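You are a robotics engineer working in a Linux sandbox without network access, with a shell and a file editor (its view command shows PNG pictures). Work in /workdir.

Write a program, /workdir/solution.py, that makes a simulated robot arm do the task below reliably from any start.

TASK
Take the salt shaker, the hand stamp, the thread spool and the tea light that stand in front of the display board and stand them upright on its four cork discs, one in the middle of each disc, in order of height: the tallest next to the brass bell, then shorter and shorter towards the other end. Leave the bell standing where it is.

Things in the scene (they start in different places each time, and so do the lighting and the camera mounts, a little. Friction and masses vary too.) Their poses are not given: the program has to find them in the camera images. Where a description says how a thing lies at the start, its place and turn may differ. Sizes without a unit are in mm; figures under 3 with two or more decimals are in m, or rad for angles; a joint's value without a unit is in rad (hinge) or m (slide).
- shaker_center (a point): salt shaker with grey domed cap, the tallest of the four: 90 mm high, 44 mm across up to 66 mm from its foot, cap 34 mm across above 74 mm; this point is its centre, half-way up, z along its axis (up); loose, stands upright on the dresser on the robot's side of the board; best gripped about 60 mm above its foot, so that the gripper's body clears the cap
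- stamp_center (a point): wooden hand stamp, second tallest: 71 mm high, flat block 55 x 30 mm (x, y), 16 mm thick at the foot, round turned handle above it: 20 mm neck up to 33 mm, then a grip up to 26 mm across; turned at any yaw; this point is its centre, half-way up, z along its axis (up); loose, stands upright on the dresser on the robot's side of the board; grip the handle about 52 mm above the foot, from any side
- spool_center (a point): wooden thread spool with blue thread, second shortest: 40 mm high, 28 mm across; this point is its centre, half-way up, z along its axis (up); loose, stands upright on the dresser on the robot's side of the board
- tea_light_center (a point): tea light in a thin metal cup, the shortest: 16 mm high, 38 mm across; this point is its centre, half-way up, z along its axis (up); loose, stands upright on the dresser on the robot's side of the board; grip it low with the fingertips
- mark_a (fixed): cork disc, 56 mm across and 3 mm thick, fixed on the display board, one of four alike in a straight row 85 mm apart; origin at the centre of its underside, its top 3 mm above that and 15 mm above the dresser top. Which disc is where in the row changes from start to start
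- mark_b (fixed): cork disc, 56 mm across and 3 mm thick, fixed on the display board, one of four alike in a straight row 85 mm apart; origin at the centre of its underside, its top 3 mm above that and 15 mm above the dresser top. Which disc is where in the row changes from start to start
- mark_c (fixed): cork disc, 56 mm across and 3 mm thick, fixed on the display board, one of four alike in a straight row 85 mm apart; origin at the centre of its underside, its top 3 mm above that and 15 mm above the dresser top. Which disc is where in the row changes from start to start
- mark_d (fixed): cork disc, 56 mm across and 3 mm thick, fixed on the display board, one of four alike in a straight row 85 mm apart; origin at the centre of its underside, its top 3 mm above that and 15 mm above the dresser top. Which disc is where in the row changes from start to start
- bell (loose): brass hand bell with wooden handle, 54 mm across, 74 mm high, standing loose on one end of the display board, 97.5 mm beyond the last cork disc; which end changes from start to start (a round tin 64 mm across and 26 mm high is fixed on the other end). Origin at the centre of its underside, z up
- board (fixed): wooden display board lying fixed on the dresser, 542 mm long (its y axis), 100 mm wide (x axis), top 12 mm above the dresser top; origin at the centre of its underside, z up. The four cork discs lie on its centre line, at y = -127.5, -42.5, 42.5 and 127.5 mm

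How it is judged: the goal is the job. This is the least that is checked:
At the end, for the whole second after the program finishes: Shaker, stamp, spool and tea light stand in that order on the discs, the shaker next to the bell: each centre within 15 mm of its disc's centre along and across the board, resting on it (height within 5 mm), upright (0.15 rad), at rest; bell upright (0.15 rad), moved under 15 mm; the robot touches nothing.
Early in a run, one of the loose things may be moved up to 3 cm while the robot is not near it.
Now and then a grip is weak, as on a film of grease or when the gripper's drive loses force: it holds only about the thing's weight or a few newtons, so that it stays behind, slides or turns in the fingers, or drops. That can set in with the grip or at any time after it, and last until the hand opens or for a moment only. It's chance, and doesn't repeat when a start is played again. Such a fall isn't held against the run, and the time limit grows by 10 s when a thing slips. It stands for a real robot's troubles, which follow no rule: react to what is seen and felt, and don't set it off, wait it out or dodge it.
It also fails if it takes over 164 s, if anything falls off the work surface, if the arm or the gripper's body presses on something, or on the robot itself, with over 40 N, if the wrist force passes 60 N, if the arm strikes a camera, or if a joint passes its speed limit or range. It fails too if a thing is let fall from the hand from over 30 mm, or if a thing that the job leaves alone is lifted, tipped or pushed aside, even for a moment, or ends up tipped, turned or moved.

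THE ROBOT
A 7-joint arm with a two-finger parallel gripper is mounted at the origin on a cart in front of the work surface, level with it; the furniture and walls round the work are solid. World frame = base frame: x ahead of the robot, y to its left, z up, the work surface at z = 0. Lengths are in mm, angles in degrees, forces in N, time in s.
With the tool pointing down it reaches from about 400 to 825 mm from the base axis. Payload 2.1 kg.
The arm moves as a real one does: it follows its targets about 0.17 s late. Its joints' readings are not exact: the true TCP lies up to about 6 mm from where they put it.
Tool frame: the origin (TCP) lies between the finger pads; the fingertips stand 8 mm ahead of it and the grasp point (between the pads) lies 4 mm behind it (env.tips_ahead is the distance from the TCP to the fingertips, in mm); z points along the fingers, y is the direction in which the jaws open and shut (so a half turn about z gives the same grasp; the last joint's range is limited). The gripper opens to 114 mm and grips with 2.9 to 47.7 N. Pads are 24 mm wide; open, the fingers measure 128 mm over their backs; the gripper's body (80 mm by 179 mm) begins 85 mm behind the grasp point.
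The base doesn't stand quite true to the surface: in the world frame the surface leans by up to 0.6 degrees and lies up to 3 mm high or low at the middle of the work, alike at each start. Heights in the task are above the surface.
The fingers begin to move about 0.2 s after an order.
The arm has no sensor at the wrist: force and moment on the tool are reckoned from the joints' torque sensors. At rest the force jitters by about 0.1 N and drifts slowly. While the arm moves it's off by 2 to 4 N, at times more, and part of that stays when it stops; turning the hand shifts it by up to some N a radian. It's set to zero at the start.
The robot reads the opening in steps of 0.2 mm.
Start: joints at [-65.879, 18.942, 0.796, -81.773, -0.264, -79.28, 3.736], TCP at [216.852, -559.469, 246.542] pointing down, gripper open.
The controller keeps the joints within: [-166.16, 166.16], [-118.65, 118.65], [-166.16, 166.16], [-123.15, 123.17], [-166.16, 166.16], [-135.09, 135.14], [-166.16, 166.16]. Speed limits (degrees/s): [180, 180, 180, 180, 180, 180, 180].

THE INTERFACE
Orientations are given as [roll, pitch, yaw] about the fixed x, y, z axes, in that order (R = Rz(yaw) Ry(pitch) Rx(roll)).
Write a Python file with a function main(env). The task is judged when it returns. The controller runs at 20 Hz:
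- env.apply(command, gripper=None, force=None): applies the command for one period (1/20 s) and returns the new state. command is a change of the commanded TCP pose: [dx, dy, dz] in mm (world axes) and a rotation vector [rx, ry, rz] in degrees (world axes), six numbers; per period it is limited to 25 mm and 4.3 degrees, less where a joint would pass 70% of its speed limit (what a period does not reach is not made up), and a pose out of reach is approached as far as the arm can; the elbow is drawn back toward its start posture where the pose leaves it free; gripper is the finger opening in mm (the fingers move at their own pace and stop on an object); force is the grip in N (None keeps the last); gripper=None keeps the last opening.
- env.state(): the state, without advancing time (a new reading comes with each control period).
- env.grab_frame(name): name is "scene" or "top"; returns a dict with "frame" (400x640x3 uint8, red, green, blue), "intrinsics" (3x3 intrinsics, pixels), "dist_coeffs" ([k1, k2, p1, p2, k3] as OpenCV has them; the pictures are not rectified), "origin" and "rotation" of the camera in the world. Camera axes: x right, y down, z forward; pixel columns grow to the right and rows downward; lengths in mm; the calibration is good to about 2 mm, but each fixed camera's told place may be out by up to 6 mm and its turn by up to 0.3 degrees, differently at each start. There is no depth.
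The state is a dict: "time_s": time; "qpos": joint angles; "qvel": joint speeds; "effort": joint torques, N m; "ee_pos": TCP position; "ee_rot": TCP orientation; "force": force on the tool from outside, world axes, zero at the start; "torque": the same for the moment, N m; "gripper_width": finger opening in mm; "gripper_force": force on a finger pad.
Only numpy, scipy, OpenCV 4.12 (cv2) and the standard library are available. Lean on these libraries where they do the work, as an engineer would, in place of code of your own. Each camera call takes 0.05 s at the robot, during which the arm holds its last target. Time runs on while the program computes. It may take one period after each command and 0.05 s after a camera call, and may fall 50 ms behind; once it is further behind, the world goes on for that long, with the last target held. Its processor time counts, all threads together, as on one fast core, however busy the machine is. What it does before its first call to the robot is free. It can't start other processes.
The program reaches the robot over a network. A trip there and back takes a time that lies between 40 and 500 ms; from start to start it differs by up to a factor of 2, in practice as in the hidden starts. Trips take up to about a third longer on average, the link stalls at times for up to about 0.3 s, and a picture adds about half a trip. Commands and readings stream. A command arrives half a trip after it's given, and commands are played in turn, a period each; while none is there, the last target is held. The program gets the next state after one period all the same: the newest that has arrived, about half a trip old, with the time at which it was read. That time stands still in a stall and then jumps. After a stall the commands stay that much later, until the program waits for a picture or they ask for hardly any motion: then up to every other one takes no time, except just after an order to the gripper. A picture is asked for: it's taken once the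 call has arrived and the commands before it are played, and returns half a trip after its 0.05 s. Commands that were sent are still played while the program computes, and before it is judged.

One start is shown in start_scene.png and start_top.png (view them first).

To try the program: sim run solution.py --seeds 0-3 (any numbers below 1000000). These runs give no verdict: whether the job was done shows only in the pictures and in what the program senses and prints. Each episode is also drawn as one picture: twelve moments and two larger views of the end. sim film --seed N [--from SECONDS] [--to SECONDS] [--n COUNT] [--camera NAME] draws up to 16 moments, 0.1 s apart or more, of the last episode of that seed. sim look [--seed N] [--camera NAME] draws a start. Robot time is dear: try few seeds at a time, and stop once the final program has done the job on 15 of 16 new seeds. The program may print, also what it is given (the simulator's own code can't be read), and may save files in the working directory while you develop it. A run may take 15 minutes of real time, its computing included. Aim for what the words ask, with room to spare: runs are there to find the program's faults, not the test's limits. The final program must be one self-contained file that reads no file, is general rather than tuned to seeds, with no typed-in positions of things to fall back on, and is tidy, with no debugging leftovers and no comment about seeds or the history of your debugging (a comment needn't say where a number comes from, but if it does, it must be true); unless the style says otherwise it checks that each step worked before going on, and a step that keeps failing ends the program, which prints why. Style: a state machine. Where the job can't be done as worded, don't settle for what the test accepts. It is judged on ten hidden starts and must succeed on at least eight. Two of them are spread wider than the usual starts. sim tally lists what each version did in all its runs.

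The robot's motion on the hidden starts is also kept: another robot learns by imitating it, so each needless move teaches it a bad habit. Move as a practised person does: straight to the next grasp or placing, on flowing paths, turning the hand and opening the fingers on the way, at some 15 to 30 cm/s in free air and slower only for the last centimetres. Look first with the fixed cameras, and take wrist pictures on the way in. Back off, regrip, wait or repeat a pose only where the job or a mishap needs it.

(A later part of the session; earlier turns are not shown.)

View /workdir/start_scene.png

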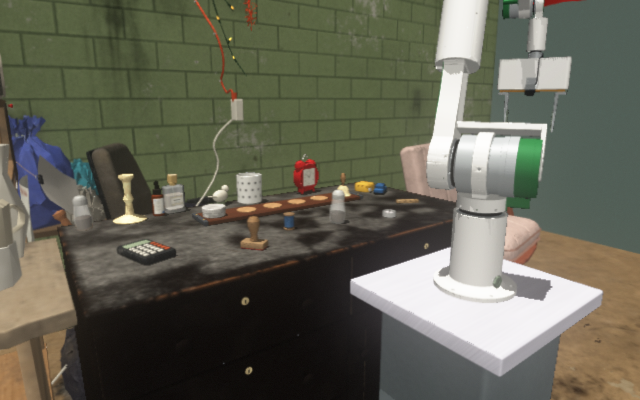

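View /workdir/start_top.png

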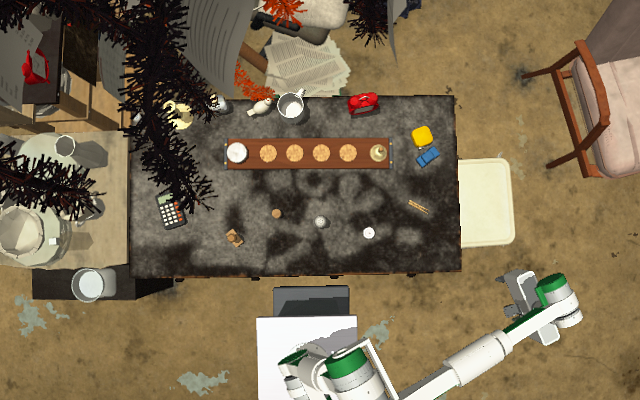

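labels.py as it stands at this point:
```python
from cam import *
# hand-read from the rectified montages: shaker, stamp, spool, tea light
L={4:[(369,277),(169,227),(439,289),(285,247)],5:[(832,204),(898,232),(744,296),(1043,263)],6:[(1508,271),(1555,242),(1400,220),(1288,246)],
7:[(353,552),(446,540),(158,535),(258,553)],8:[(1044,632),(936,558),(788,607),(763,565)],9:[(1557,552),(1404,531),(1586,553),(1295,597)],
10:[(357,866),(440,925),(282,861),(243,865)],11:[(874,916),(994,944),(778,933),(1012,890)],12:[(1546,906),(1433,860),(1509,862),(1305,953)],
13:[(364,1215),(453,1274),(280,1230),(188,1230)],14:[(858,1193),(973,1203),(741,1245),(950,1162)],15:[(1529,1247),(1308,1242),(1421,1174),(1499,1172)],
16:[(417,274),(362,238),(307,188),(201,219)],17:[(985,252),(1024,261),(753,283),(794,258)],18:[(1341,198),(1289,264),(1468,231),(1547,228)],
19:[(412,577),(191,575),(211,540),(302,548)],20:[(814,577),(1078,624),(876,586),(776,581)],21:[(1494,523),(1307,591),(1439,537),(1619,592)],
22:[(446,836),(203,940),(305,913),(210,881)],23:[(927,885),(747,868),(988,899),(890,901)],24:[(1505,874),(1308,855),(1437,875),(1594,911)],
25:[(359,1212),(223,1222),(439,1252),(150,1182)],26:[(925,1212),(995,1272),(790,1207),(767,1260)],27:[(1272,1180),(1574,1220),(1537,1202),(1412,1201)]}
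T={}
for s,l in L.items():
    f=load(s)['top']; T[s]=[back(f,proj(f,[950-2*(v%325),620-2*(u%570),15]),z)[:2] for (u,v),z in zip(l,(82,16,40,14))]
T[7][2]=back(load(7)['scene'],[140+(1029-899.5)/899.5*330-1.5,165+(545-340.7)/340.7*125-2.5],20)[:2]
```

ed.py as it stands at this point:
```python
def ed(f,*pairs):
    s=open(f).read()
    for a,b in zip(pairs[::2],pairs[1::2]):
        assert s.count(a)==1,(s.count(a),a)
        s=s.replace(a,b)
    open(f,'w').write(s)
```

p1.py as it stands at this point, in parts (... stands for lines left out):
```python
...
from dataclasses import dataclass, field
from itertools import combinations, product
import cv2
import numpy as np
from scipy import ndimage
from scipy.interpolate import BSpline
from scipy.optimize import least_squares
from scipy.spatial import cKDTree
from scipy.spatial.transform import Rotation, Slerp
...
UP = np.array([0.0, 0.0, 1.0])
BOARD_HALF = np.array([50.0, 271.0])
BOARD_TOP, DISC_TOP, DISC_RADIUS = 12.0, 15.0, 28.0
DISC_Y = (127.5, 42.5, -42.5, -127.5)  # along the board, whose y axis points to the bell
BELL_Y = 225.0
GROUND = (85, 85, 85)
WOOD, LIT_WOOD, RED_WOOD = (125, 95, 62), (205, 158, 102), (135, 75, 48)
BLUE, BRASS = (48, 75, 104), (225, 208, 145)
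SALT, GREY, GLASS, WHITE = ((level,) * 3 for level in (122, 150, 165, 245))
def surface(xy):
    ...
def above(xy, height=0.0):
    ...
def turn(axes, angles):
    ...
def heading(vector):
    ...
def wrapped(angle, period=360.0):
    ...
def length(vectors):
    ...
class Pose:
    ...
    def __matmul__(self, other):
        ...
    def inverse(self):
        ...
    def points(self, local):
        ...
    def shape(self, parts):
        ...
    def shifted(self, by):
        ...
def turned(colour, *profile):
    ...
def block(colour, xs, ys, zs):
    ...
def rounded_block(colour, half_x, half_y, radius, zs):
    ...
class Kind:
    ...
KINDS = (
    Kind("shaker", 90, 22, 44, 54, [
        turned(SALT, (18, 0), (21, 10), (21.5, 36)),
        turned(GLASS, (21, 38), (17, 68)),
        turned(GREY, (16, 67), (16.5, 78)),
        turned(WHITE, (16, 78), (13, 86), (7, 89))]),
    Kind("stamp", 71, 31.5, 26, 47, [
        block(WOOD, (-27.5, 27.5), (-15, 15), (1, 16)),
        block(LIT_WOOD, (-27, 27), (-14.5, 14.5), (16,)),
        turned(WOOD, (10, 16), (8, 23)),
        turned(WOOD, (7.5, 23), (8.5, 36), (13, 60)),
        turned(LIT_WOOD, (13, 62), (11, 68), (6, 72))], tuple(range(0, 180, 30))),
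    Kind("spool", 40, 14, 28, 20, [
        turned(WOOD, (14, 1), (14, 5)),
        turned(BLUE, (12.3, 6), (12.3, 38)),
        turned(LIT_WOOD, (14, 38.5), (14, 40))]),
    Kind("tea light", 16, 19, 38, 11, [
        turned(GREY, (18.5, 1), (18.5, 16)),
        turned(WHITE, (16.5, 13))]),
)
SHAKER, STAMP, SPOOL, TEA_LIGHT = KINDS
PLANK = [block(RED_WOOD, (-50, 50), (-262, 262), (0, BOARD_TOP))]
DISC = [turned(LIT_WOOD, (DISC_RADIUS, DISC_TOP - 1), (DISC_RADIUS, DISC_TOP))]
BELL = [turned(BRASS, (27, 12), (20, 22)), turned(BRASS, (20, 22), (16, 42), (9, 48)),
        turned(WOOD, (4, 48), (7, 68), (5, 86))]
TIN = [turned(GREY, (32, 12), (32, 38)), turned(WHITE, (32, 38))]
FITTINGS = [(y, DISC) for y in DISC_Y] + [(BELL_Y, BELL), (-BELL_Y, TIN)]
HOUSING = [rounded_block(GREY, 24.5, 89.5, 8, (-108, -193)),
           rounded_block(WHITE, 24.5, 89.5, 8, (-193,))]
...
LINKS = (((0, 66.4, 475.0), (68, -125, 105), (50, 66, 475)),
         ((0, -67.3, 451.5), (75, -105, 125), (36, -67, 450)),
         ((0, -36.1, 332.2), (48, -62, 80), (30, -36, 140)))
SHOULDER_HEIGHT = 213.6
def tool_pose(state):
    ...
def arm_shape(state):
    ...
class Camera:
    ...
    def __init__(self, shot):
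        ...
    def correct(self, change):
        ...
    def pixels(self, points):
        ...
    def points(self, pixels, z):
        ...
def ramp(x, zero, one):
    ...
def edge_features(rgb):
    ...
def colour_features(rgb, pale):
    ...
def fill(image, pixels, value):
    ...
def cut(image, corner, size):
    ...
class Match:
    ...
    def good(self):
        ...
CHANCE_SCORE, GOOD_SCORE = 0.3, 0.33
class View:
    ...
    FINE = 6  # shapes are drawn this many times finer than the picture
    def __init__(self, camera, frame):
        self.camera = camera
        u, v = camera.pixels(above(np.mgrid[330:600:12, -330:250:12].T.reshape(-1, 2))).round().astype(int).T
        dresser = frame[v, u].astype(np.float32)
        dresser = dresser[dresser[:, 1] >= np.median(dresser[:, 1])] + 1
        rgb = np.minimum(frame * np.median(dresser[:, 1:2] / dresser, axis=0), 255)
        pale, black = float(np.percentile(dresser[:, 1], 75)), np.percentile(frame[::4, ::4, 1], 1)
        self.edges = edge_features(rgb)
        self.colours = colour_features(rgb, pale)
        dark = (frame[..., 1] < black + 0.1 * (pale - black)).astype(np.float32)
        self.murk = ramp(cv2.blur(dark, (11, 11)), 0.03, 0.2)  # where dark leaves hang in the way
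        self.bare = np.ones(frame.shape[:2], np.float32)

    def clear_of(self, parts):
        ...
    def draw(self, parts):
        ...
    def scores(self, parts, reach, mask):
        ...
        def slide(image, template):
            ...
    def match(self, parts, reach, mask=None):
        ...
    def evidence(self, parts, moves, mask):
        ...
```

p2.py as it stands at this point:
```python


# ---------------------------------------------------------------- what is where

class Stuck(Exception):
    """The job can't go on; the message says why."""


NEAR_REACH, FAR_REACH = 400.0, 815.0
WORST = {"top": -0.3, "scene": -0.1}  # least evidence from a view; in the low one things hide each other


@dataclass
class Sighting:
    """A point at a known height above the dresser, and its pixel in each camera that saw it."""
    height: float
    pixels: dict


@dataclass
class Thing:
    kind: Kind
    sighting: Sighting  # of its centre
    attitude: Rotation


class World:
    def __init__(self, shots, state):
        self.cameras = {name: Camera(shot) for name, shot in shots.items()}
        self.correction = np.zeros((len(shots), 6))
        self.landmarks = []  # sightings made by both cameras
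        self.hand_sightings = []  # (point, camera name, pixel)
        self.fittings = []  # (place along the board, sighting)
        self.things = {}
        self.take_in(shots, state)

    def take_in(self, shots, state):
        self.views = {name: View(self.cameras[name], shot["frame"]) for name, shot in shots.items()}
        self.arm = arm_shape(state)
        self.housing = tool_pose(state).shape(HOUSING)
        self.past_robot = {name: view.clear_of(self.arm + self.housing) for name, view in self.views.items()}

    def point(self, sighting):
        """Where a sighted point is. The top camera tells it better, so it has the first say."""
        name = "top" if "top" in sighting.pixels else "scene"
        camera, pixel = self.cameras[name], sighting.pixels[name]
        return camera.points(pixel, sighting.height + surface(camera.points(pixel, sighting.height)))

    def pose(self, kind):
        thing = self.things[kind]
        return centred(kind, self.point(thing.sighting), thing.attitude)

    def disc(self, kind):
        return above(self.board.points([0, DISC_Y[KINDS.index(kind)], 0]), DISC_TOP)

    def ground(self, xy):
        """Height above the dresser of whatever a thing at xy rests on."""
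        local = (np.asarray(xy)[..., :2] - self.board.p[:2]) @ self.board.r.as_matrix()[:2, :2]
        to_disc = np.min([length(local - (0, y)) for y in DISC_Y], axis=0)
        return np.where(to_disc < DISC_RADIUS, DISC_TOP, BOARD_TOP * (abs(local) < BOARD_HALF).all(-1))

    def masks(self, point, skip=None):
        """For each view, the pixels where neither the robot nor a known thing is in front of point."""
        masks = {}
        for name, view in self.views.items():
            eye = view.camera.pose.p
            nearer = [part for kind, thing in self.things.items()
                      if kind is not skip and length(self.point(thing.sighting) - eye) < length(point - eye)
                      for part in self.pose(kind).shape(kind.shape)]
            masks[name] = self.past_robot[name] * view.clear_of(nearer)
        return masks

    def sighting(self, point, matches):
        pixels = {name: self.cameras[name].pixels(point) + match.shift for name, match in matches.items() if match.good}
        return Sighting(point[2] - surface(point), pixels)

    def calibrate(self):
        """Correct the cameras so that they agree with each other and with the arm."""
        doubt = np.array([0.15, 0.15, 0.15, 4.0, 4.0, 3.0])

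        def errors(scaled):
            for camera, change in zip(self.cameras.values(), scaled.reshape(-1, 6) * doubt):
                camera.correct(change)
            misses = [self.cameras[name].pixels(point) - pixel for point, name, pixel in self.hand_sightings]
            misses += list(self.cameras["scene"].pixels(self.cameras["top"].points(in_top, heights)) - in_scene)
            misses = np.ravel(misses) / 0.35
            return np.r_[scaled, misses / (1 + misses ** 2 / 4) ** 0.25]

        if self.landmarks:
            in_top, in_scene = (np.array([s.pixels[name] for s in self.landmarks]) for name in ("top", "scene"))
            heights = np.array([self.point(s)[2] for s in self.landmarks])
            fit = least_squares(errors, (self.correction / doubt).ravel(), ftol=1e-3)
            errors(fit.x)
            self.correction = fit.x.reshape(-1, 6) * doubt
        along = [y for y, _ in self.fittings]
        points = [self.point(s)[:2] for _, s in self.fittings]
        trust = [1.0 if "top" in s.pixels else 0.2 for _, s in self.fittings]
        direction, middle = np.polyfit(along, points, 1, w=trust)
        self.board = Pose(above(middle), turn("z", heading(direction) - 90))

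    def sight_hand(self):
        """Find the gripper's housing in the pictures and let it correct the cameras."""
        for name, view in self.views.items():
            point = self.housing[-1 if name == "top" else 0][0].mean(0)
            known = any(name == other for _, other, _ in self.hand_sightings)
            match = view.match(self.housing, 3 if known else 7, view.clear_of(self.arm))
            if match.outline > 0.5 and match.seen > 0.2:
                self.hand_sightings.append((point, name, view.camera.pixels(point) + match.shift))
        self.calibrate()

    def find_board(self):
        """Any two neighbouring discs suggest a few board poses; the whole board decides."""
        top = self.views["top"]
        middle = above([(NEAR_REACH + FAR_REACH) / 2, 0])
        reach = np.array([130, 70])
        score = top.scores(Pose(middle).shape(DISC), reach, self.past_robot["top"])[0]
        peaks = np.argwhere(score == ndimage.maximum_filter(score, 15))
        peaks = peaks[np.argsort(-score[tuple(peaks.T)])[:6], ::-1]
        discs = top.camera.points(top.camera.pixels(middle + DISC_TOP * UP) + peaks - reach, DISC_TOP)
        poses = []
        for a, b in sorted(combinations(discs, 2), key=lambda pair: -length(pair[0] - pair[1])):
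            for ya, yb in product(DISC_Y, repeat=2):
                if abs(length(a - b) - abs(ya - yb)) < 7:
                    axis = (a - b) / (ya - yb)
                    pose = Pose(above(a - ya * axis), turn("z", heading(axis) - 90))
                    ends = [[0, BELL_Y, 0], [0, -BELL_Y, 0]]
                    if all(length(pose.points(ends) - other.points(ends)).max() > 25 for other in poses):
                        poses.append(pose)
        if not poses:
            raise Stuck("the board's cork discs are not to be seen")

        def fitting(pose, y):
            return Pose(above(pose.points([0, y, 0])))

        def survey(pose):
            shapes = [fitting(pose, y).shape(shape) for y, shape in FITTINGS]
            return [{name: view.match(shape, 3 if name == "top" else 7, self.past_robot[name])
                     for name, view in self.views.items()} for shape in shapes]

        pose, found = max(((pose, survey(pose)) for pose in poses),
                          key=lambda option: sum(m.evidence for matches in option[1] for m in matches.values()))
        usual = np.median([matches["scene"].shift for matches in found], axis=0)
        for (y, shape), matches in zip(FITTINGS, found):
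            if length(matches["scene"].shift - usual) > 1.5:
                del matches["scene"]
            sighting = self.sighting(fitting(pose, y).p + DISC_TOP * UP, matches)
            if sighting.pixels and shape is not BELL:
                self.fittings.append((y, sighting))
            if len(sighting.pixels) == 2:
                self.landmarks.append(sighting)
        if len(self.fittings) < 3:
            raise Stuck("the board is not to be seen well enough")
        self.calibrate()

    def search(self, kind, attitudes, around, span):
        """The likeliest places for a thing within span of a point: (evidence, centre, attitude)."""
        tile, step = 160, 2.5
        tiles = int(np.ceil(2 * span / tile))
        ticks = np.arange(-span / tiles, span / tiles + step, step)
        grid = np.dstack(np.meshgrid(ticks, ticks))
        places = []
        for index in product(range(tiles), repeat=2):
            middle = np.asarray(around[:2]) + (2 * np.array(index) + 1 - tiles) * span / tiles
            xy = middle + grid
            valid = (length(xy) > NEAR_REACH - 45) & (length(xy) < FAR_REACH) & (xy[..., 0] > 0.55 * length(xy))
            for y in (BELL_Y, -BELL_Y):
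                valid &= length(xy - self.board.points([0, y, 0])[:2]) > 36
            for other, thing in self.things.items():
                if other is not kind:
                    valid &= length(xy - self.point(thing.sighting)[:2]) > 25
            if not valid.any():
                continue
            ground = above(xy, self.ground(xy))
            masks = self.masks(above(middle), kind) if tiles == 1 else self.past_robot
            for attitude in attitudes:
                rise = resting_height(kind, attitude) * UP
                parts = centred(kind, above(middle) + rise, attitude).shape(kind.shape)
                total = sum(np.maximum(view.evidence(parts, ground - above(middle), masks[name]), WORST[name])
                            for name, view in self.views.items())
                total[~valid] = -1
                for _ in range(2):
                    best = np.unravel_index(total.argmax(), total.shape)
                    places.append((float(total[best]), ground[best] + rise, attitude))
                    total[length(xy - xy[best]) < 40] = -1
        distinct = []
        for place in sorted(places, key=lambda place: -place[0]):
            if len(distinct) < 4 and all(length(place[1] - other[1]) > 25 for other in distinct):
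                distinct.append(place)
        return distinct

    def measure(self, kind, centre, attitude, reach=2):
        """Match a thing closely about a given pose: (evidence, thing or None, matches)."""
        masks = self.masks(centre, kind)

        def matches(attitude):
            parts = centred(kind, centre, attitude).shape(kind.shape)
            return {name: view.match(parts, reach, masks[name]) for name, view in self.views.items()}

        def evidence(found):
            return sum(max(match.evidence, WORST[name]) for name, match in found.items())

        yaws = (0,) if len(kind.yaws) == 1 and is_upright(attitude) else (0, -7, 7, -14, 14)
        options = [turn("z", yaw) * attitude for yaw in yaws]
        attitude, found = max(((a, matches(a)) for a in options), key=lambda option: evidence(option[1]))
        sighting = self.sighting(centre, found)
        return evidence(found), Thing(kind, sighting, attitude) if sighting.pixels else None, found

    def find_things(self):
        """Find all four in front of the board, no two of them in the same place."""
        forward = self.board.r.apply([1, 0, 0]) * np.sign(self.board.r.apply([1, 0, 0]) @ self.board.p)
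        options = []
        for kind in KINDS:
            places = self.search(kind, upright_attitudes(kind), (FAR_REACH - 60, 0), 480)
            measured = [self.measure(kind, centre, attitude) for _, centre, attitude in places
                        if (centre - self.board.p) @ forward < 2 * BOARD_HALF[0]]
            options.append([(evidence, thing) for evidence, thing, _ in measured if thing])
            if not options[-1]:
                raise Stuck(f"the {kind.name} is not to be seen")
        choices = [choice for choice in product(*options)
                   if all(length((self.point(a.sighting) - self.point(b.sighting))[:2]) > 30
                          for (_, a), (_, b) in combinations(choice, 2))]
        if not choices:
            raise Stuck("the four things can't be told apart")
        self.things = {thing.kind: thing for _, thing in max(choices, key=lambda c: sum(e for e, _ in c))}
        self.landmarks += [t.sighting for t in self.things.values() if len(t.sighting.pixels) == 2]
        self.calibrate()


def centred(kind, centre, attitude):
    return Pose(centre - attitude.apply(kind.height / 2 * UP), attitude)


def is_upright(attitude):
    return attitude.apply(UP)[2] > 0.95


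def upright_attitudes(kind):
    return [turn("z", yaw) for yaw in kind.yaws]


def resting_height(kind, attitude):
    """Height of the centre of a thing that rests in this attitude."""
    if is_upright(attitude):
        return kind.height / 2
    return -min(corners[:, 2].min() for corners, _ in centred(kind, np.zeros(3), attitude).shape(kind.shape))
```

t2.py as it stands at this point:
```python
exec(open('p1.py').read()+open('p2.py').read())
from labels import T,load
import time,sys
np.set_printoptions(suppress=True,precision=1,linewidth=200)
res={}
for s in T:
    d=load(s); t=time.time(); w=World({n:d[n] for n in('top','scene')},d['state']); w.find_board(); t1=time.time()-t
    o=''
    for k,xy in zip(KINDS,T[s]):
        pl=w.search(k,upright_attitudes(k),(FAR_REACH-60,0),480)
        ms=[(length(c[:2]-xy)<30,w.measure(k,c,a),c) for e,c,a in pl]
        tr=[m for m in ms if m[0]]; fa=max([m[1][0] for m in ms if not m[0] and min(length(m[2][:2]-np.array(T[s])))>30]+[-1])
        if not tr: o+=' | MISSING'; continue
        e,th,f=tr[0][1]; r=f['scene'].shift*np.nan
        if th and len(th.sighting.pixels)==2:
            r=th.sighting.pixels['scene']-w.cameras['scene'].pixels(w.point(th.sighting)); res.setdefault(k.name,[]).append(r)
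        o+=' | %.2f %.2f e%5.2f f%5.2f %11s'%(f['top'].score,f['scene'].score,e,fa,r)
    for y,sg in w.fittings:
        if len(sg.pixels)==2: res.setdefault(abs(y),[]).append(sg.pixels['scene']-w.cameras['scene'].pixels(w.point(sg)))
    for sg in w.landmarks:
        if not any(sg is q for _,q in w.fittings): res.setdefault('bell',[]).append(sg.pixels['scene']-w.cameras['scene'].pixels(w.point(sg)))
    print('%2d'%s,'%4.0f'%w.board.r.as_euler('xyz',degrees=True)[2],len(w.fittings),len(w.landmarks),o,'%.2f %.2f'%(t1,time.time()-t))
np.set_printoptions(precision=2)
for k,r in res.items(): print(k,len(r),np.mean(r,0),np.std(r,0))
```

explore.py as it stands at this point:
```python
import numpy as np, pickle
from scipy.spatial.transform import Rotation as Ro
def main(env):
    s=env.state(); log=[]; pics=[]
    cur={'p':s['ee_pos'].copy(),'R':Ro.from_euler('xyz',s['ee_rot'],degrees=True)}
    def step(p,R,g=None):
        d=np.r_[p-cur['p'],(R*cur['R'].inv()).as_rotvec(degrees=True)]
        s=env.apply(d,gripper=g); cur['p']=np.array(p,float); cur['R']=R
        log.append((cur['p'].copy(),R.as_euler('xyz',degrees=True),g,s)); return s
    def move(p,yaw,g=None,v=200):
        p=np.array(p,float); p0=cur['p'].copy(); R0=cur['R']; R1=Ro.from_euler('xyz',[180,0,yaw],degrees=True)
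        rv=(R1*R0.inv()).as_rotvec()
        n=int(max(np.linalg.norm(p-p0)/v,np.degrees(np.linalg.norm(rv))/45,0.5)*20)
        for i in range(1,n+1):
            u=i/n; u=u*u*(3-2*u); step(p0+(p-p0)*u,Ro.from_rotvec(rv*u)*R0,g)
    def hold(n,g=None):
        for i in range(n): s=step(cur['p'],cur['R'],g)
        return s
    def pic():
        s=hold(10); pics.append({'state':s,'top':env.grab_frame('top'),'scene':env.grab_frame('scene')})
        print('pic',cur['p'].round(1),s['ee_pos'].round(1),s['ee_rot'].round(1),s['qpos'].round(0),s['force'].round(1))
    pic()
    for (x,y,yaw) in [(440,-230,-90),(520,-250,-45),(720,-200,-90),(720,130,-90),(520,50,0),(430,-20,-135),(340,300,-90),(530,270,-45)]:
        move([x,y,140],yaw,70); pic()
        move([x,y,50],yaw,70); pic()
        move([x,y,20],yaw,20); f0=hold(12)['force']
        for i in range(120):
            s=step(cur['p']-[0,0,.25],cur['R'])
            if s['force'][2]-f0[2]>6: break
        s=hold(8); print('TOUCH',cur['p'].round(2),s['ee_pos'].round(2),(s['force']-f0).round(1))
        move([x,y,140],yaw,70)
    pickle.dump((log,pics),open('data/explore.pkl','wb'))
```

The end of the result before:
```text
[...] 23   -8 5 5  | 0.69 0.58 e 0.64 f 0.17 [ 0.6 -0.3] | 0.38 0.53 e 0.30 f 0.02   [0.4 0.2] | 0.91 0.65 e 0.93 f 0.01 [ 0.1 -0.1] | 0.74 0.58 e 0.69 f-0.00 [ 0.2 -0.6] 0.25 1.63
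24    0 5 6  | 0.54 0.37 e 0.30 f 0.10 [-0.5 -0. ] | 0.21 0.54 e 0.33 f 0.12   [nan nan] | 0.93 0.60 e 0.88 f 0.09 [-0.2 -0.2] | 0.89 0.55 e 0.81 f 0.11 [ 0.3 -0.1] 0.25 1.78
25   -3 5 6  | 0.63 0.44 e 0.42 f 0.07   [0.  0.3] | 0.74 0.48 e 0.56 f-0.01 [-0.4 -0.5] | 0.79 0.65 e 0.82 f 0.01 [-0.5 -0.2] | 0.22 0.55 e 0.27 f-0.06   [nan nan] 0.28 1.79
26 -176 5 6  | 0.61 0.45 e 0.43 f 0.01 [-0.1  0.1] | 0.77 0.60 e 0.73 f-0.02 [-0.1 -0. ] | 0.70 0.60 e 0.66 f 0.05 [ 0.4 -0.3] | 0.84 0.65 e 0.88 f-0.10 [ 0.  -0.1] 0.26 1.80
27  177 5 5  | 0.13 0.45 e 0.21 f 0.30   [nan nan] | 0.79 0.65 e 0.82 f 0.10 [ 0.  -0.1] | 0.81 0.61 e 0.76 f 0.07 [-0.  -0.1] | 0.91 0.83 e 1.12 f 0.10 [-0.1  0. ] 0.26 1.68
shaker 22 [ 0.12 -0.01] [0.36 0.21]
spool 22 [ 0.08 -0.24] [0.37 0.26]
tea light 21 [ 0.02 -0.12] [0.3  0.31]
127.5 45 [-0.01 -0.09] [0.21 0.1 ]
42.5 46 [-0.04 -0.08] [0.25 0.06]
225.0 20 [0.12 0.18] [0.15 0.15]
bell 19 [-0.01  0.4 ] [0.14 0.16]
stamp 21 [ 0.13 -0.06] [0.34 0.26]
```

```bash
cd /workdir; cat > t4.py <<'E'
exec(open('p1.py').read()+open('p2.py').read())
from labels import T,load
np.set_printoptions(suppress=True,precision=0,linewidth=200)
ims=[]
for s in T:
    d=load(s); w=World({n:d[n] for n in('top','scene')},d['state']); w.find_board()
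    if s in (4,6,17,20,21,27): ims.append(np.vstack([d['top']['frame'][80:300,110:490],np.dstack([w.views['top'].murk[80:300,110:490]*255]*3)]))
    for k,xy in zip(KINDS,T[s]):
        for e,c,a in w.search(k,upright_attitudes(k),(FAR_REACH-60,0),480):
            e2,th,f=w.measure(k,c,a); dist=length(c[:2]-np.array(T[s]))
            if length(c[:2]-xy)>30 and e2>(0.09 if dist.min()>30 else .3): print(s,k.name,c,'on board' if w.ground(c) else '', 'at '+KINDS[dist.argmin()].name if dist.min()<30 else '', 'd',int(length(c[:2]-xy)),'%.2f top %.2f scene %.2f'%(e2,f['top'].score,f['scene'].score))
cv2.imwrite('m.png',np.vstack([np.hstack(ims[:3]),np.hstack(ims[3:])]).astype(np.uint8)[...,::-1])
E
python3 t4.py
```

View /workdir/m.png

```text
4 shaker [ 792. -185.   45.]   d 401 0.16 top 0.03 scene 0.49
4 tea light [ 398. -120.    9.]  at shaker d 179 0.34 top 0.76 scene 0.06
5 stamp [ 800. -150.   36.]   d 334 0.10 top 0.05 scene 0.15
5 stamp [668. -52.  51.] on board  d 182 0.10 top 0.32 scene 0.16
5 spool [ 640. -385.   20.]   d 710 0.10 top 0.26 scene 0.45
5 tea light [542.  98.   9.]  at shaker d 439 0.41 top 0.84 scene 0.11
5 tea light [745. 302.  20.] on board  d 705 0.12 top 0.04 scene 0.44
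6 tea light [ 415. -112.    9.]  at shaker d 438 0.38 top 0.78 scene 0.07
7 tea light [495. -85.   9.]  at shaker d 189 0.42 top 0.83 scene 0.08
8 tea light [ 338. -330.    9.]  at shaker d 579 0.43 top 0.84 scene 0.14
9 stamp [665. -58.  51.] on board  d 196 0.15 top 0.35 scene 0.19
9 spool [ 282. -330.   21.]   d 218 0.10 top 0.21 scene 0.00
9 tea light [ 495. -218.    9.]  at shaker d 535 0.39 top 0.80 scene 0.11
10 shaker [ 792. -185.   45.]   d 294 0.22 top 0.00 scene 0.53
10 tea light [512. -98.   9.]  at shaker d 231 0.43 top 0.83 scene 0.16
11 shaker [ 792. -190.   45.]   d 425 0.22 top 0.04 scene 0.55
11 spool [275. 402.  21.]   d 229 0.16 top 0.27 scene 0.12
11 tea light [415.  10.   9.]  at shaker d 279 0.46 top 0.86 scene 0.13
12 tea light [ 435. -195.    9.]  at shaker d 493 0.40 top 0.81 scene 0.11
12 tea light [ 658. -418.    8.]   d 774 0.14 top 0.16 scene 0.61
13 shaker [ 792. -188.   45.]   d 335 0.20 top 0.00 scene 0.58
13 tea light [ 465. -112.    9.]  at shaker d 357 0.46 top 0.87 scene 0.09
14 tea light [512.  40.   9.]  at shaker d 190 0.48 top 0.89 scene 0.17
14 tea light [ 800. -148.    8.]   d 224 0.13 top 0.06 scene 0.41
15 shaker [805.  42.  45.]   d 444 0.12 top 0.41 scene 0.32
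15 tea light [ 402. -165.    9.]  at shaker d 167 0.39 top 0.81 scene 0.04
15 tea light [ 650. -400.    8.]   d 316 0.13 top 0.17 scene 0.56
16 stamp [ 798. -158.   36.]   d 327 0.09 top 0.07 scene 0.12
16 spool [ 280. -328.   21.]   d 442 0.10 top 0.21 scene 0.00
16 tea light [ 405. -215.    9.]  at shaker d 446 0.43 top 0.85 scene 0.09
16 tea light [ 630. -430.    8.]   d 658 0.11 top 0.12 scene 0.62
16 tea light [ 798. -168.    8.]   d 479 0.10 top 0.08 scene 0.12
17 tea light [ 448. -212.    9.]  at shaker d 384 0.46 top 0.86 scene 0.14
18 shaker [ 792. -188.   45.]   d 464 0.17 top 0.01 scene 0.53
19 shaker [498.  15.  46.]  at tea light d 218 0.32 top 0.73 scene 0.04
19 shaker [ 792. -180.   45.]   d 348 0.23 top 0.02 scene 0.53
19 tea light [ 442. -205.    9.]  at shaker d 229 0.39 top 0.81 scene 0.12
20 stamp [ 800. -150.   36.]   d 510 0.10 top 0.05 scene 0.16
20 spool [280. 398.  21.]   d 417 0.14 top 0.18 scene 0.11
20 tea light [442. 132.   9.]  at shaker d 75 0.51 top 0.93 scene 0.13
20 tea light [610. 288.  20.] on board  d 189 0.10 top 0.08 scene 0.37
21 shaker [ 412. -328.   46.]  at tea light d 277 0.33 top 0.61 scene 0.60
21 shaker [812.  50.  45.]   d 297 0.21 top 0.53 scene 0.31
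21 tea light [552. -95.   9.]  at shaker d 278 0.40 top 0.81 scene 0.09
22 shaker [ 792. -190.   45.]   d 232 0.20 top 0.00 scene 0.51
22 stamp [678. 185.  51.] on board  d 308 0.12 top 0.42 scene 0.32
22 spool [ 640. -395.   20.]   d 458 0.09 top 0.26 scene 0.44
22 tea light [ 580. -272.    9.]  at shaker d 481 0.38 top 0.80 scene 0.11
23 shaker [ 792. -188.   45.]   d 330 0.15 top 0.01 scene 0.55
23 shaker [808.  18.  45.]   d 348 0.17 top 0.42 scene 0.37
23 tea light [480. -92.   9.]  at shaker d 79 0.40 top 0.80 scene 0.11
24 shaker [ 800. -152.   45.]   d 305 0.10 top 0.11 scene 0.10
24 stamp [ 792. -145.   36.]   d 497 0.11 top 0.11 scene 0.13
24 stamp [ 795. -172.   36.]   d 522 0.12 top 0.09 scene 0.15
24 tea light [ 500. -112.    9.]  at shaker d 189 0.33 top 0.74 scene 0.10
24 tea light [ 798. -160.    8.]   d 391 0.11 top 0.09 scene 0.13
25 tea light [ 472. -100.    9.]  at shaker d 425 0.37 top 0.78 scene 0.08
26 tea light [475. -90.   9.]  at shaker d 330 0.37 top 0.78 scene 0.06
27 shaker [492.  78.  46.]  at tea light d 265 0.30 top 0.72 scene 0.03
27 shaker [ 792. -182.   45.]   d 582 0.30 top 0.00 scene 0.61
27 stamp [ 800. -152.   36.]   d 353 0.10 top 0.05 scene 0.15
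27 tea light [ 798. -160.    8.]   d 381 0.10 top 0.07 scene 0.13
```

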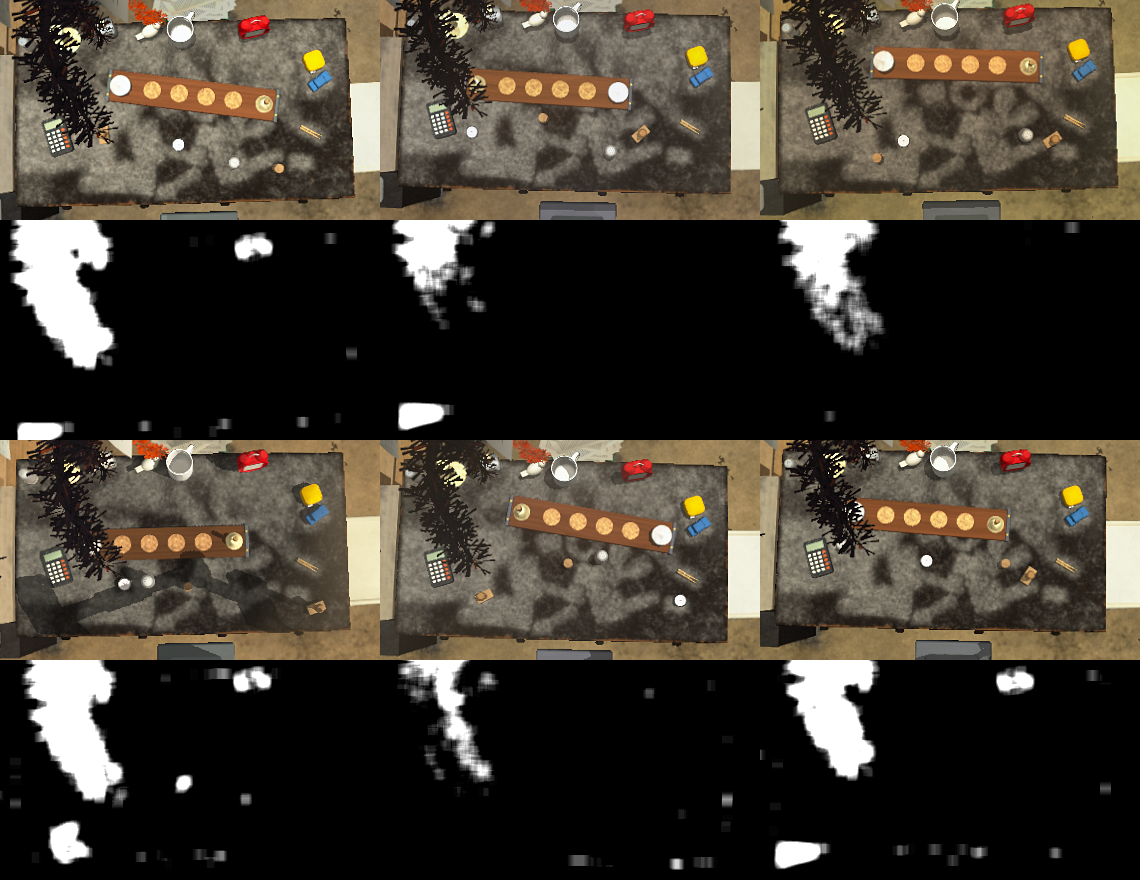

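```bash
cd /workdir; python3 - <<'E'
from ed import ed
ed('p1.py',"""        dark = (frame[..., 1] < black + 0.1 * (pale - black)).astype(np.float32)
""","""        dark = np.maximum(frame[..., 0], frame[..., 1]) < black + 0.19 * (pale - black)
        _, patch, stats, _ = cv2.connectedComponentsWithStats(dark.astype(np.uint8))
        dark = (dark & (stats[patch, cv2.CC_STAT_AREA] > 1500)).astype(np.float32)
""","0.3, 0.33","0.3, 0.3")
ed('p2.py',"def search(self, kind, attitudes, around, span):","def search(self, kind, attitudes, around, span, allowed=None):",
"(xy[..., 0] > 0.55 * length(xy))\n","(xy[..., 0] > 0.75 * NEAR_REACH)\n            if allowed:\n                valid &= allowed(xy)\n",
"""        options = []
        for kind in KINDS:
            places = self.search(kind, upright_attitudes(kind), (FAR_REACH - 60, 0), 480)
            measured = [self.measure(kind, centre, attitude) for _, centre, attitude in places
                        if (centre - self.board.p) @ forward < 2 * BOARD_HALF[0]]
""","""
        def in_front(xy):
            return ((xy - self.board.p[:2]) @ forward[:2] < BOARD_HALF[0]) & (self.ground(xy) == 0) & (length(xy) < 720)

        options = []
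        for kind in KINDS:
            places = self.search(kind, upright_attitudes(kind), *WORK_AREA, in_front)
            measured = [self.measure(kind, centre, attitude) for _, centre, attitude in places]
""","WORST = {","WORK_AREA = (780.0, 0.0), 480.0  # middle and half side of a square round all the work in reach\nWORST = {")
ed('t2.py',"pl=w.search(k,upright_attitudes(k),(FAR_REACH-60,0),480)","pl=w.search(k,upright_attitudes(k),*WORK_AREA,lambda xy:(w.ground(xy)==0)&(length(xy)<720)&(xy[...,0]<w.board.p[0]+50))")
E
python3 t2.py | cut -c1-200; python3 t4.py >/dev/null
cat > t5.py <<'E'
exec(open('p1.py').read()+open('p2.py').read())
import pickle
from scipy.optimize import minimize
np.set_printoptions(suppress=True,precision=2,linewidth=200)
log,pics=pickle.load(open('data/explore.pkl','rb'))
sh=lambda d:{n:d[n] for n in('top','scene')}
W=[World(sh(p),p['state']) for p in pics]; M=[{n:v.clear_of(w.arm) for n,v in w.views.items()} for w in W]
def H(x): return [rounded_block(GREY,x[0],x[1],x[2],(-x[3],-x[4])),rounded_block(WHITE,x[0],x[1],x[2],(-x[4],))]
def f(x): return -np.mean([v.match(tool_pose(p['state']).shape(H([*x[:3],150.5-x[3],150.5+x[3]])),5,m[n]).outline for w,p,m in list(zip(W,pics,M))[1:15] for n,v in w.views.items()])
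x0=np.array([24.5,89.5,8,42.5]); r=minimize(f,x0,method='Nelder-Mead',options=dict(maxfev=70,initial_simplex=np.vstack([x0,x0-np.eye(4)*1.5]))); print(r.x,r.fun,f(x0))
w=W[0]; w.find_board(); w.find_things()
for ww,p,m in zip(W,pics,M):
    o=''
    for n in('top','scene'):
        v=ww.views[n]; v.camera=w.cameras[n]; P=tool_pose(p['state']); x=r.x
        a=v.match(P.shape(H([*x[:3],150.5-x[3],150.5+x[3]])),7,m[n]); mm=length(P.p+150*UP-v.camera.pose.p)/v.camera.matrix[0,0]
        o+=' | %.2f %.2f %.2f %14s'%(a.outline,a.score,a.seen,a.shift*mm)
    h=p['state']['gripper_width']/2
    a=v.match(P.shape([block(GREY,(-12,12),(s*h,s*(h+7)),(8,-60)) for s in(-1,1)]),5,v.clear_of(P.shape([block(GREY,(-30,30),(-70,70),(-45,-90))])))
    print(P.p.round(),p['state']['ee_rot'][2].round(),o,'fingers %.2f'%a.outline,a.shift*mm)
cv2.imwrite('m0.png',np.vstack([np.hstack([pics[i][n]['frame']*(0.5+0.5*M[i][n][...,None]*[1,1,0]+[0,0,.5]) for i in(4,10,14)]) for n in('top','scene')]).astype(np.uint8)[...,::-1])
E
python3 t5.py
```

View /workdir/m0.png

```text
 4  171 5 6  | 0.55 0.61 e 0.55 f-0.05 [ 0.3 -0.3] | 0.19 0.48 e 0.05 f-0.04   [nan nan] | 0.90 0.55 e 0.81 f-0.04 [ 0.4 -0.9] | 0.89 0.71 e 0.98 f 0.01 [ 0.3 -0.3] 0.27 1.54
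 5  175 5 5  | 0.73 0.46 e 0.55 f-0.06 [ 0.5 -0.1] | 0.61 0.42 e 0.41 f-0.04 [ 0.1 -0.2] | 0.80 0.76 e 0.92 f-0.03 [ 1.  -0.2] | 0.86 0.33 e 0.55 f-0.04 [ 0.1 -0.4] 0.28 1.51
 6   -2 5 5  | 0.60 0.69 e 0.67 f-0.09   [-0.  0.] | 0.80 0.49 e 0.65 f-0.09 [-0.3 -0. ] | 0.84 0.50 e 0.71 f-1.00 [-0.3 -0.4] | 0.80 0.63 e 0.80 f-0.03 [-0.2 -0.1] 0.26 1.47
 7  175 5 4  | 0.67 0.52 e 0.57 f-0.05   [ 0. -0.] | 0.77 0.53 e 0.66 f-0.05 [ 0.  -0.1] | 0.05 0.46 e 0.16 f-0.01   [nan nan] | 0.85 0.55 e 0.76 f-0.04 [-0.2 -0.1] 0.26 1.40
 8    6 5 5  | 0.80 0.46 e 0.49 f-0.04   [nan nan] | 0.69 0.63 e 0.68 f-0.04 [-0.1  0.1] | 0.76 0.84 e 0.96 f-0.05   [-0.  0.] | 0.86 0.75 e 0.95 f 0.04 [-0.1  0.2] 0.34 1.55
 9 -174 5 5  | 0.69 0.64 e 0.72 f-0.05   [0.5 0.1] | 0.76 0.62 e 0.75 f-0.05 [ 0.3 -0.1] | 0.95 0.65 e 0.96 f-0.05 [ 0.3 -0. ] | 0.84 0.59 e 0.80 f-0.04 [-0.   0.5] 0.30 1.57
10   -7 5 5  | 0.68 0.76 e 0.82 f 0.16 [ 0.3 -0.1] | 0.72 0.49 e 0.52 f-0.14   [0.3 0.2] | 0.88 0.54 e 0.76 f-1.00 [-0.4 -0.4] | 0.89 0.73 e 0.99 f-0.06 [-0.1 -0.5] 0.25 1.49
11  -10 5 4  | 0.75 0.77 e 0.88 f-0.06 [ 0.8 -0.2] | 0.81 0.57 e 0.73 f-0.03 [-0.3 -0. ] | 0.75 0.68 e 0.80 f-0.04 [ 0.7 -0.3] | 0.92 0.71 e 0.98 f-0.06 [-0.4 -0.4] 0.26 1.18
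12   -7 5 5  | 0.71 0.49 e 0.58 f-0.04   [0.3 0.1] | 0.81 0.60 e 0.78 f-0.04 [-0.1 -0.1] | 0.82 0.49 e 0.68 f-0.02 [-0.3 -0.2] | 0.84 0.51 e 0.71 f-0.03   [0.8 0.5] 0.26 1.53
13   -5 5 6  | 0.72 0.59 e 0.69 f 0.01 [ 0.5 -0.1] | 0.85 0.84 e 0.86 f-0.04 [ 0.4 -0.3] | 0.82 0.70 e 0.87 f-0.03 [ 0.3 -0.3] | 0.89 0.77 e 1.05 f-0.03   [0.3 0.1] 0.26 1.52
14    8 5 5  | 0.85 0.59 e 0.84 f-0.06   [0.  0.1] | 0.63 0.45 e 0.48 f-0.03   [0.5 0.2] | 0.65 0.74 e 0.74 f-0.03 [-0.1 -0.3] | 0.88 0.73 e 0.97 f-0.05   [0.2 0.2] 0.35 1.57
15  171 5 6  | 0.62 0.51 e 0.51 f-0.06 [-0.1  0.4] | 0.62 0.78 e 0.76 f-0.02 [ 0.  -0.2] | 0.83 0.48 e 0.68 f-0.05 [-0.4 -0.3] | 0.86 0.63 e 0.86 f-0.05 [-0.5  0. ] 0.26 1.61
16  177 5 6  | 0.70 0.60 e 0.65 f-0.04 [-0.2  0.5] | 0.63 0.50 e 0.49 f-0.04 [-0.1  0.7] | 0.86 0.50 e 0.73 f-0.02 [-0.  -0.2] | 0.85 0.59 e 0.82 f-0.04 [-0.2 -0.2] 0.28 1.67
17  177 5 6  | 0.78 0.80 e 0.98 f-0.09 [ 0.1 -0. ] | 0.76 0.41 e 0.56 f-0.06 [ 0.1 -0.2] | 0.66 0.71 e 0.71 f-0.08 [ 0.6 -0.7] | 0.83 0.73 e 0.91 f-0.08 [ 0.1 -0.5] 0.37 1.77
18  171 5 6  | 0.61 0.51 e 0.50 f-0.06 [-0.3  0.1] | 0.57 0.68 e 0.62 f-0.05 [-0.2  0.1] | 0.73 0.65 e 0.76 f-0.04 [-0.2  0.1] | 0.90 0.79 e 1.07 f-0.06   [0.3 0.2] 0.28 1.73
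19   -9 5 6  | 0.71 0.77 e 0.85 f-0.19 [-0.4 -0.1] | 0.70 0.54 e 0.62 f-0.10 [ 0.1 -0.2] | 0.77 0.30 e 0.44 f-1.00 [ 0.3 -0.5] | 0.91 0.77 e 1.06 f-0.09 [-0.2 -0.4] 0.26 1.52
20 -180 5 5  | 0.78 0.65 e 0.79 f-0.05 [-0.8 -0.3] | 0.63 0.28 e 0.32 f-0.04   [nan nan] | 0.39 0.44 e 0.21 f-0.04   [0.1 0. ] | 0.77 0.82 e 0.92 f 0.05 [-0.4 -0.6] 0.26 1.23
21   -9 5 6  | 0.65 0.41 e 0.43 f-0.06 [ 0.5 -0.1] | 0.61 0.71 e 0.70 f-0.06 [ 1.2 -0.7] | 0.91 0.62 e 0.89 f-0.05 [ 0.  -0.5] | 0.88 0.52 e 0.60 f-0.05   [nan nan] 0.27 1.65
22 -177 5 6  | 0.65 0.60 e 0.61 f-0.05 [ 0.  -0.2] | 0.60 0.68 e 0.67 f-0.05 [ 0.  -0.1] | 0.83 0.78 e 0.96 f-0.27 [ 0.  -0.1] | 0.86 0.75 e 0.97 f-0.06   [ 0. -0.] 0.27 1.62
23   -8 5 5  | 0.68 0.60 e 0.66 f-0.06 [ 0.6 -0.2] | 0.39 0.53 e 0.30 f-0.05   [0.4 0.2] | 0.91 0.65 e 0.95 f-0.05 [ 0.1 -0. ] | 0.74 0.58 e 0.72 f-0.06 [ 0.2 -0.5] 0.27 1.62
24    0 5 6  | 0.54 0.37 e 0.30 f-0.05 [-0.5 -0. ] | 0.21 0.54 e 0.14 f-0.03   [nan nan] | 0.93 0.60 e 0.88 f-0.03 [-0.2 -0.2] | 0.89 0.56 e 0.83 f-0.05 [ 0.3 -0.2] 0.27 1.60
25   -3 5 6  | 0.63 0.44 e 0.44 f-0.06 [-0.   0.4] | 0.75 0.49 e 0.59 f-0.03 [-0.5 -0.3] | 0.79 0.65 e 0.82 f-0.05 [-0.5 -0.2] | 0.22 0.55 e 0.17 f-0.06   [nan nan] 0.28 1.64
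26 -176 5 6  | 0.61 0.45 e 0.43 f-0.05 [-0.1  0.1] | 0.77 0.59 e 0.70 f-0.04 [-0.1 -0.1] | 0.71 0.61 e 0.71 f-0.03 [ 0.4 -0.3] | 0.84 0.63 e 0.84 f 0.05 [ 0.  -0.1] 0.28 1.62
27  177 5 5  | 0.13 0.46 e 0.22 f-0.04   [nan nan] | 0.79 0.65 e 0.82 f-0.03 [ 0.  -0.1] | 0.82 0.61 e 0.77 f-0.01 [-0.  -0.1] | 0.91 0.83 e 1.12 f-0.02 [-0.1  0. ] 0.28 1.58
shaker 22 [0.1 0. ] [0.39 0.21]
spool 23 [ 0.08 -0.26] [0.37 0.24]
tea light 22 [ 0.01 -0.12] [0.29 0.3 ]
127.5 45 [-0.01 -0.09] [0.21 0.1 ]
42.5 46 [-0.04 -0.08] [0.25 0.06]
225.0 20 [0.12 0.18] [0.15 0.15]
bell 19 [-0.01  0.4 ] [0.14 0.16]
stamp 21 [ 0.08 -0.06] [0.36 0.26]
[23.23 89.1   9.4  41.43] -0.8599050704921994 -0.8068279304674694
[ 218. -557.  242.] -69.0  | 0.74 0.48 0.31  [ 0.16 -2.51] | 0.83 0.86 0.77  [-2.4   2.38] fingers 0.31 [-1.25 -6.78]
[ 437. -232.  144.] -90.0  | 0.87 0.87 0.20  [-2.8  -1.19] | 0.94 0.65 0.43  [-2.53  1.13] fingers 0.41 [-0.99 -2.63]
[ 438. -234.   56.] -90.0  | 0.86 0.86 0.21  [-3.61 -1.66] | 0.91 0.93 0.38  [-3.66  1.04] fingers 0.45 [-0.76  2.92]
[ 518. -251.  145.] -45.0  | 0.90 0.92 0.23  [-0.87 -1.36] | 0.97 0.66 0.69    [0.6  0.54] fingers 0.55 [-1.62 -3.02]
[ 518. -253.   56.] -45.0  | 0.92 0.92 0.21  [-2.79 -2.21] | 0.84 0.83 0.74  [-3.04  0.98] fingers 0.34 [-3.3  4.4]
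[ 718. -201.  145.] -90.0  | 0.89 0.87 0.16  [-3.17 -1.52] | 0.92 0.65 0.66  [-2.37  2.22] fingers 0.57 [-1.48 -1.65]
[ 718. -203.   56.] -90.0  | 0.87 0.87 0.15    [-3.7 -1.6] | 0.91 0.94 0.60  [-4.02  0.94] fingers 0.55 [-2.81 -2.01]
[718. 127. 145.] -90.0  | 0.35 0.20 0.26  [-5.03  4.11] | 0.96 1.55 0.62  [-4.63 -0.73] fingers 0.54 [-4.17 -1.34]
[718. 128.  56.] -90.0  | 0.49 0.35 0.25  [-6.15  1.26] | 0.89 0.89 0.54  [-4.88  0.34] fingers 0.46 [-2.73 -1.86]
[518.  46. 145.] -0.0  | 0.88 0.87 0.29  [-5.13  0.17] | 0.97 0.66 0.75  [-3.16  0.57] fingers 0.52 [-4.62 -2.22]
[519.  48.  56.] -0.0  | 0.86 0.88 0.32  [-4.21 -0.39] | 0.88 0.86 0.69  [-3.01  1.01] fingers 0.38 [-4.36 -0.  ]
[428. -23. 145.] -135.0  | 0.86 0.88 0.27  [-4.25 -1.11] | 0.87 1.39 0.54  [-2.85 -2.71] fingers 0.69 [-2.63 -0.32]
[428. -23.  56.] -135.0  | 0.84 0.85 0.28  [-3.96 -2.09] | 0.80 1.37 0.40  [-1.97 -7.14] fingers 0.44 [-2.12 -0.33]
[338. 297. 145.] -90.0  | 0.82 0.77 0.50  [-4.94  1.96] | 0.93 1.22 0.63  [-2.72 -0.2 ] fingers 0.49 [-1.53 -1.55]
[339. 298.  56.] -90.0  | 0.81 0.78 0.50  [-4.38  2.26] | 0.86 0.85 0.58  [-2.51  2.11] fingers 0.26 [-1.36  0.33]
[527. 267. 144.] -45.0  | 0.50 0.46 0.35  [-5.07  2.53] | 0.94 0.65 0.76  [-5.82  0.78] fingers 0.46 [-4.88 -2.1 ]
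[529. 268.  56.] -45.0  | 0.50 0.48 0.39  [-3.87  3.01] | 0.85 0.85 0.71  [-4.11  1.43] fingers 0.32 [-4.02  0.43]
```

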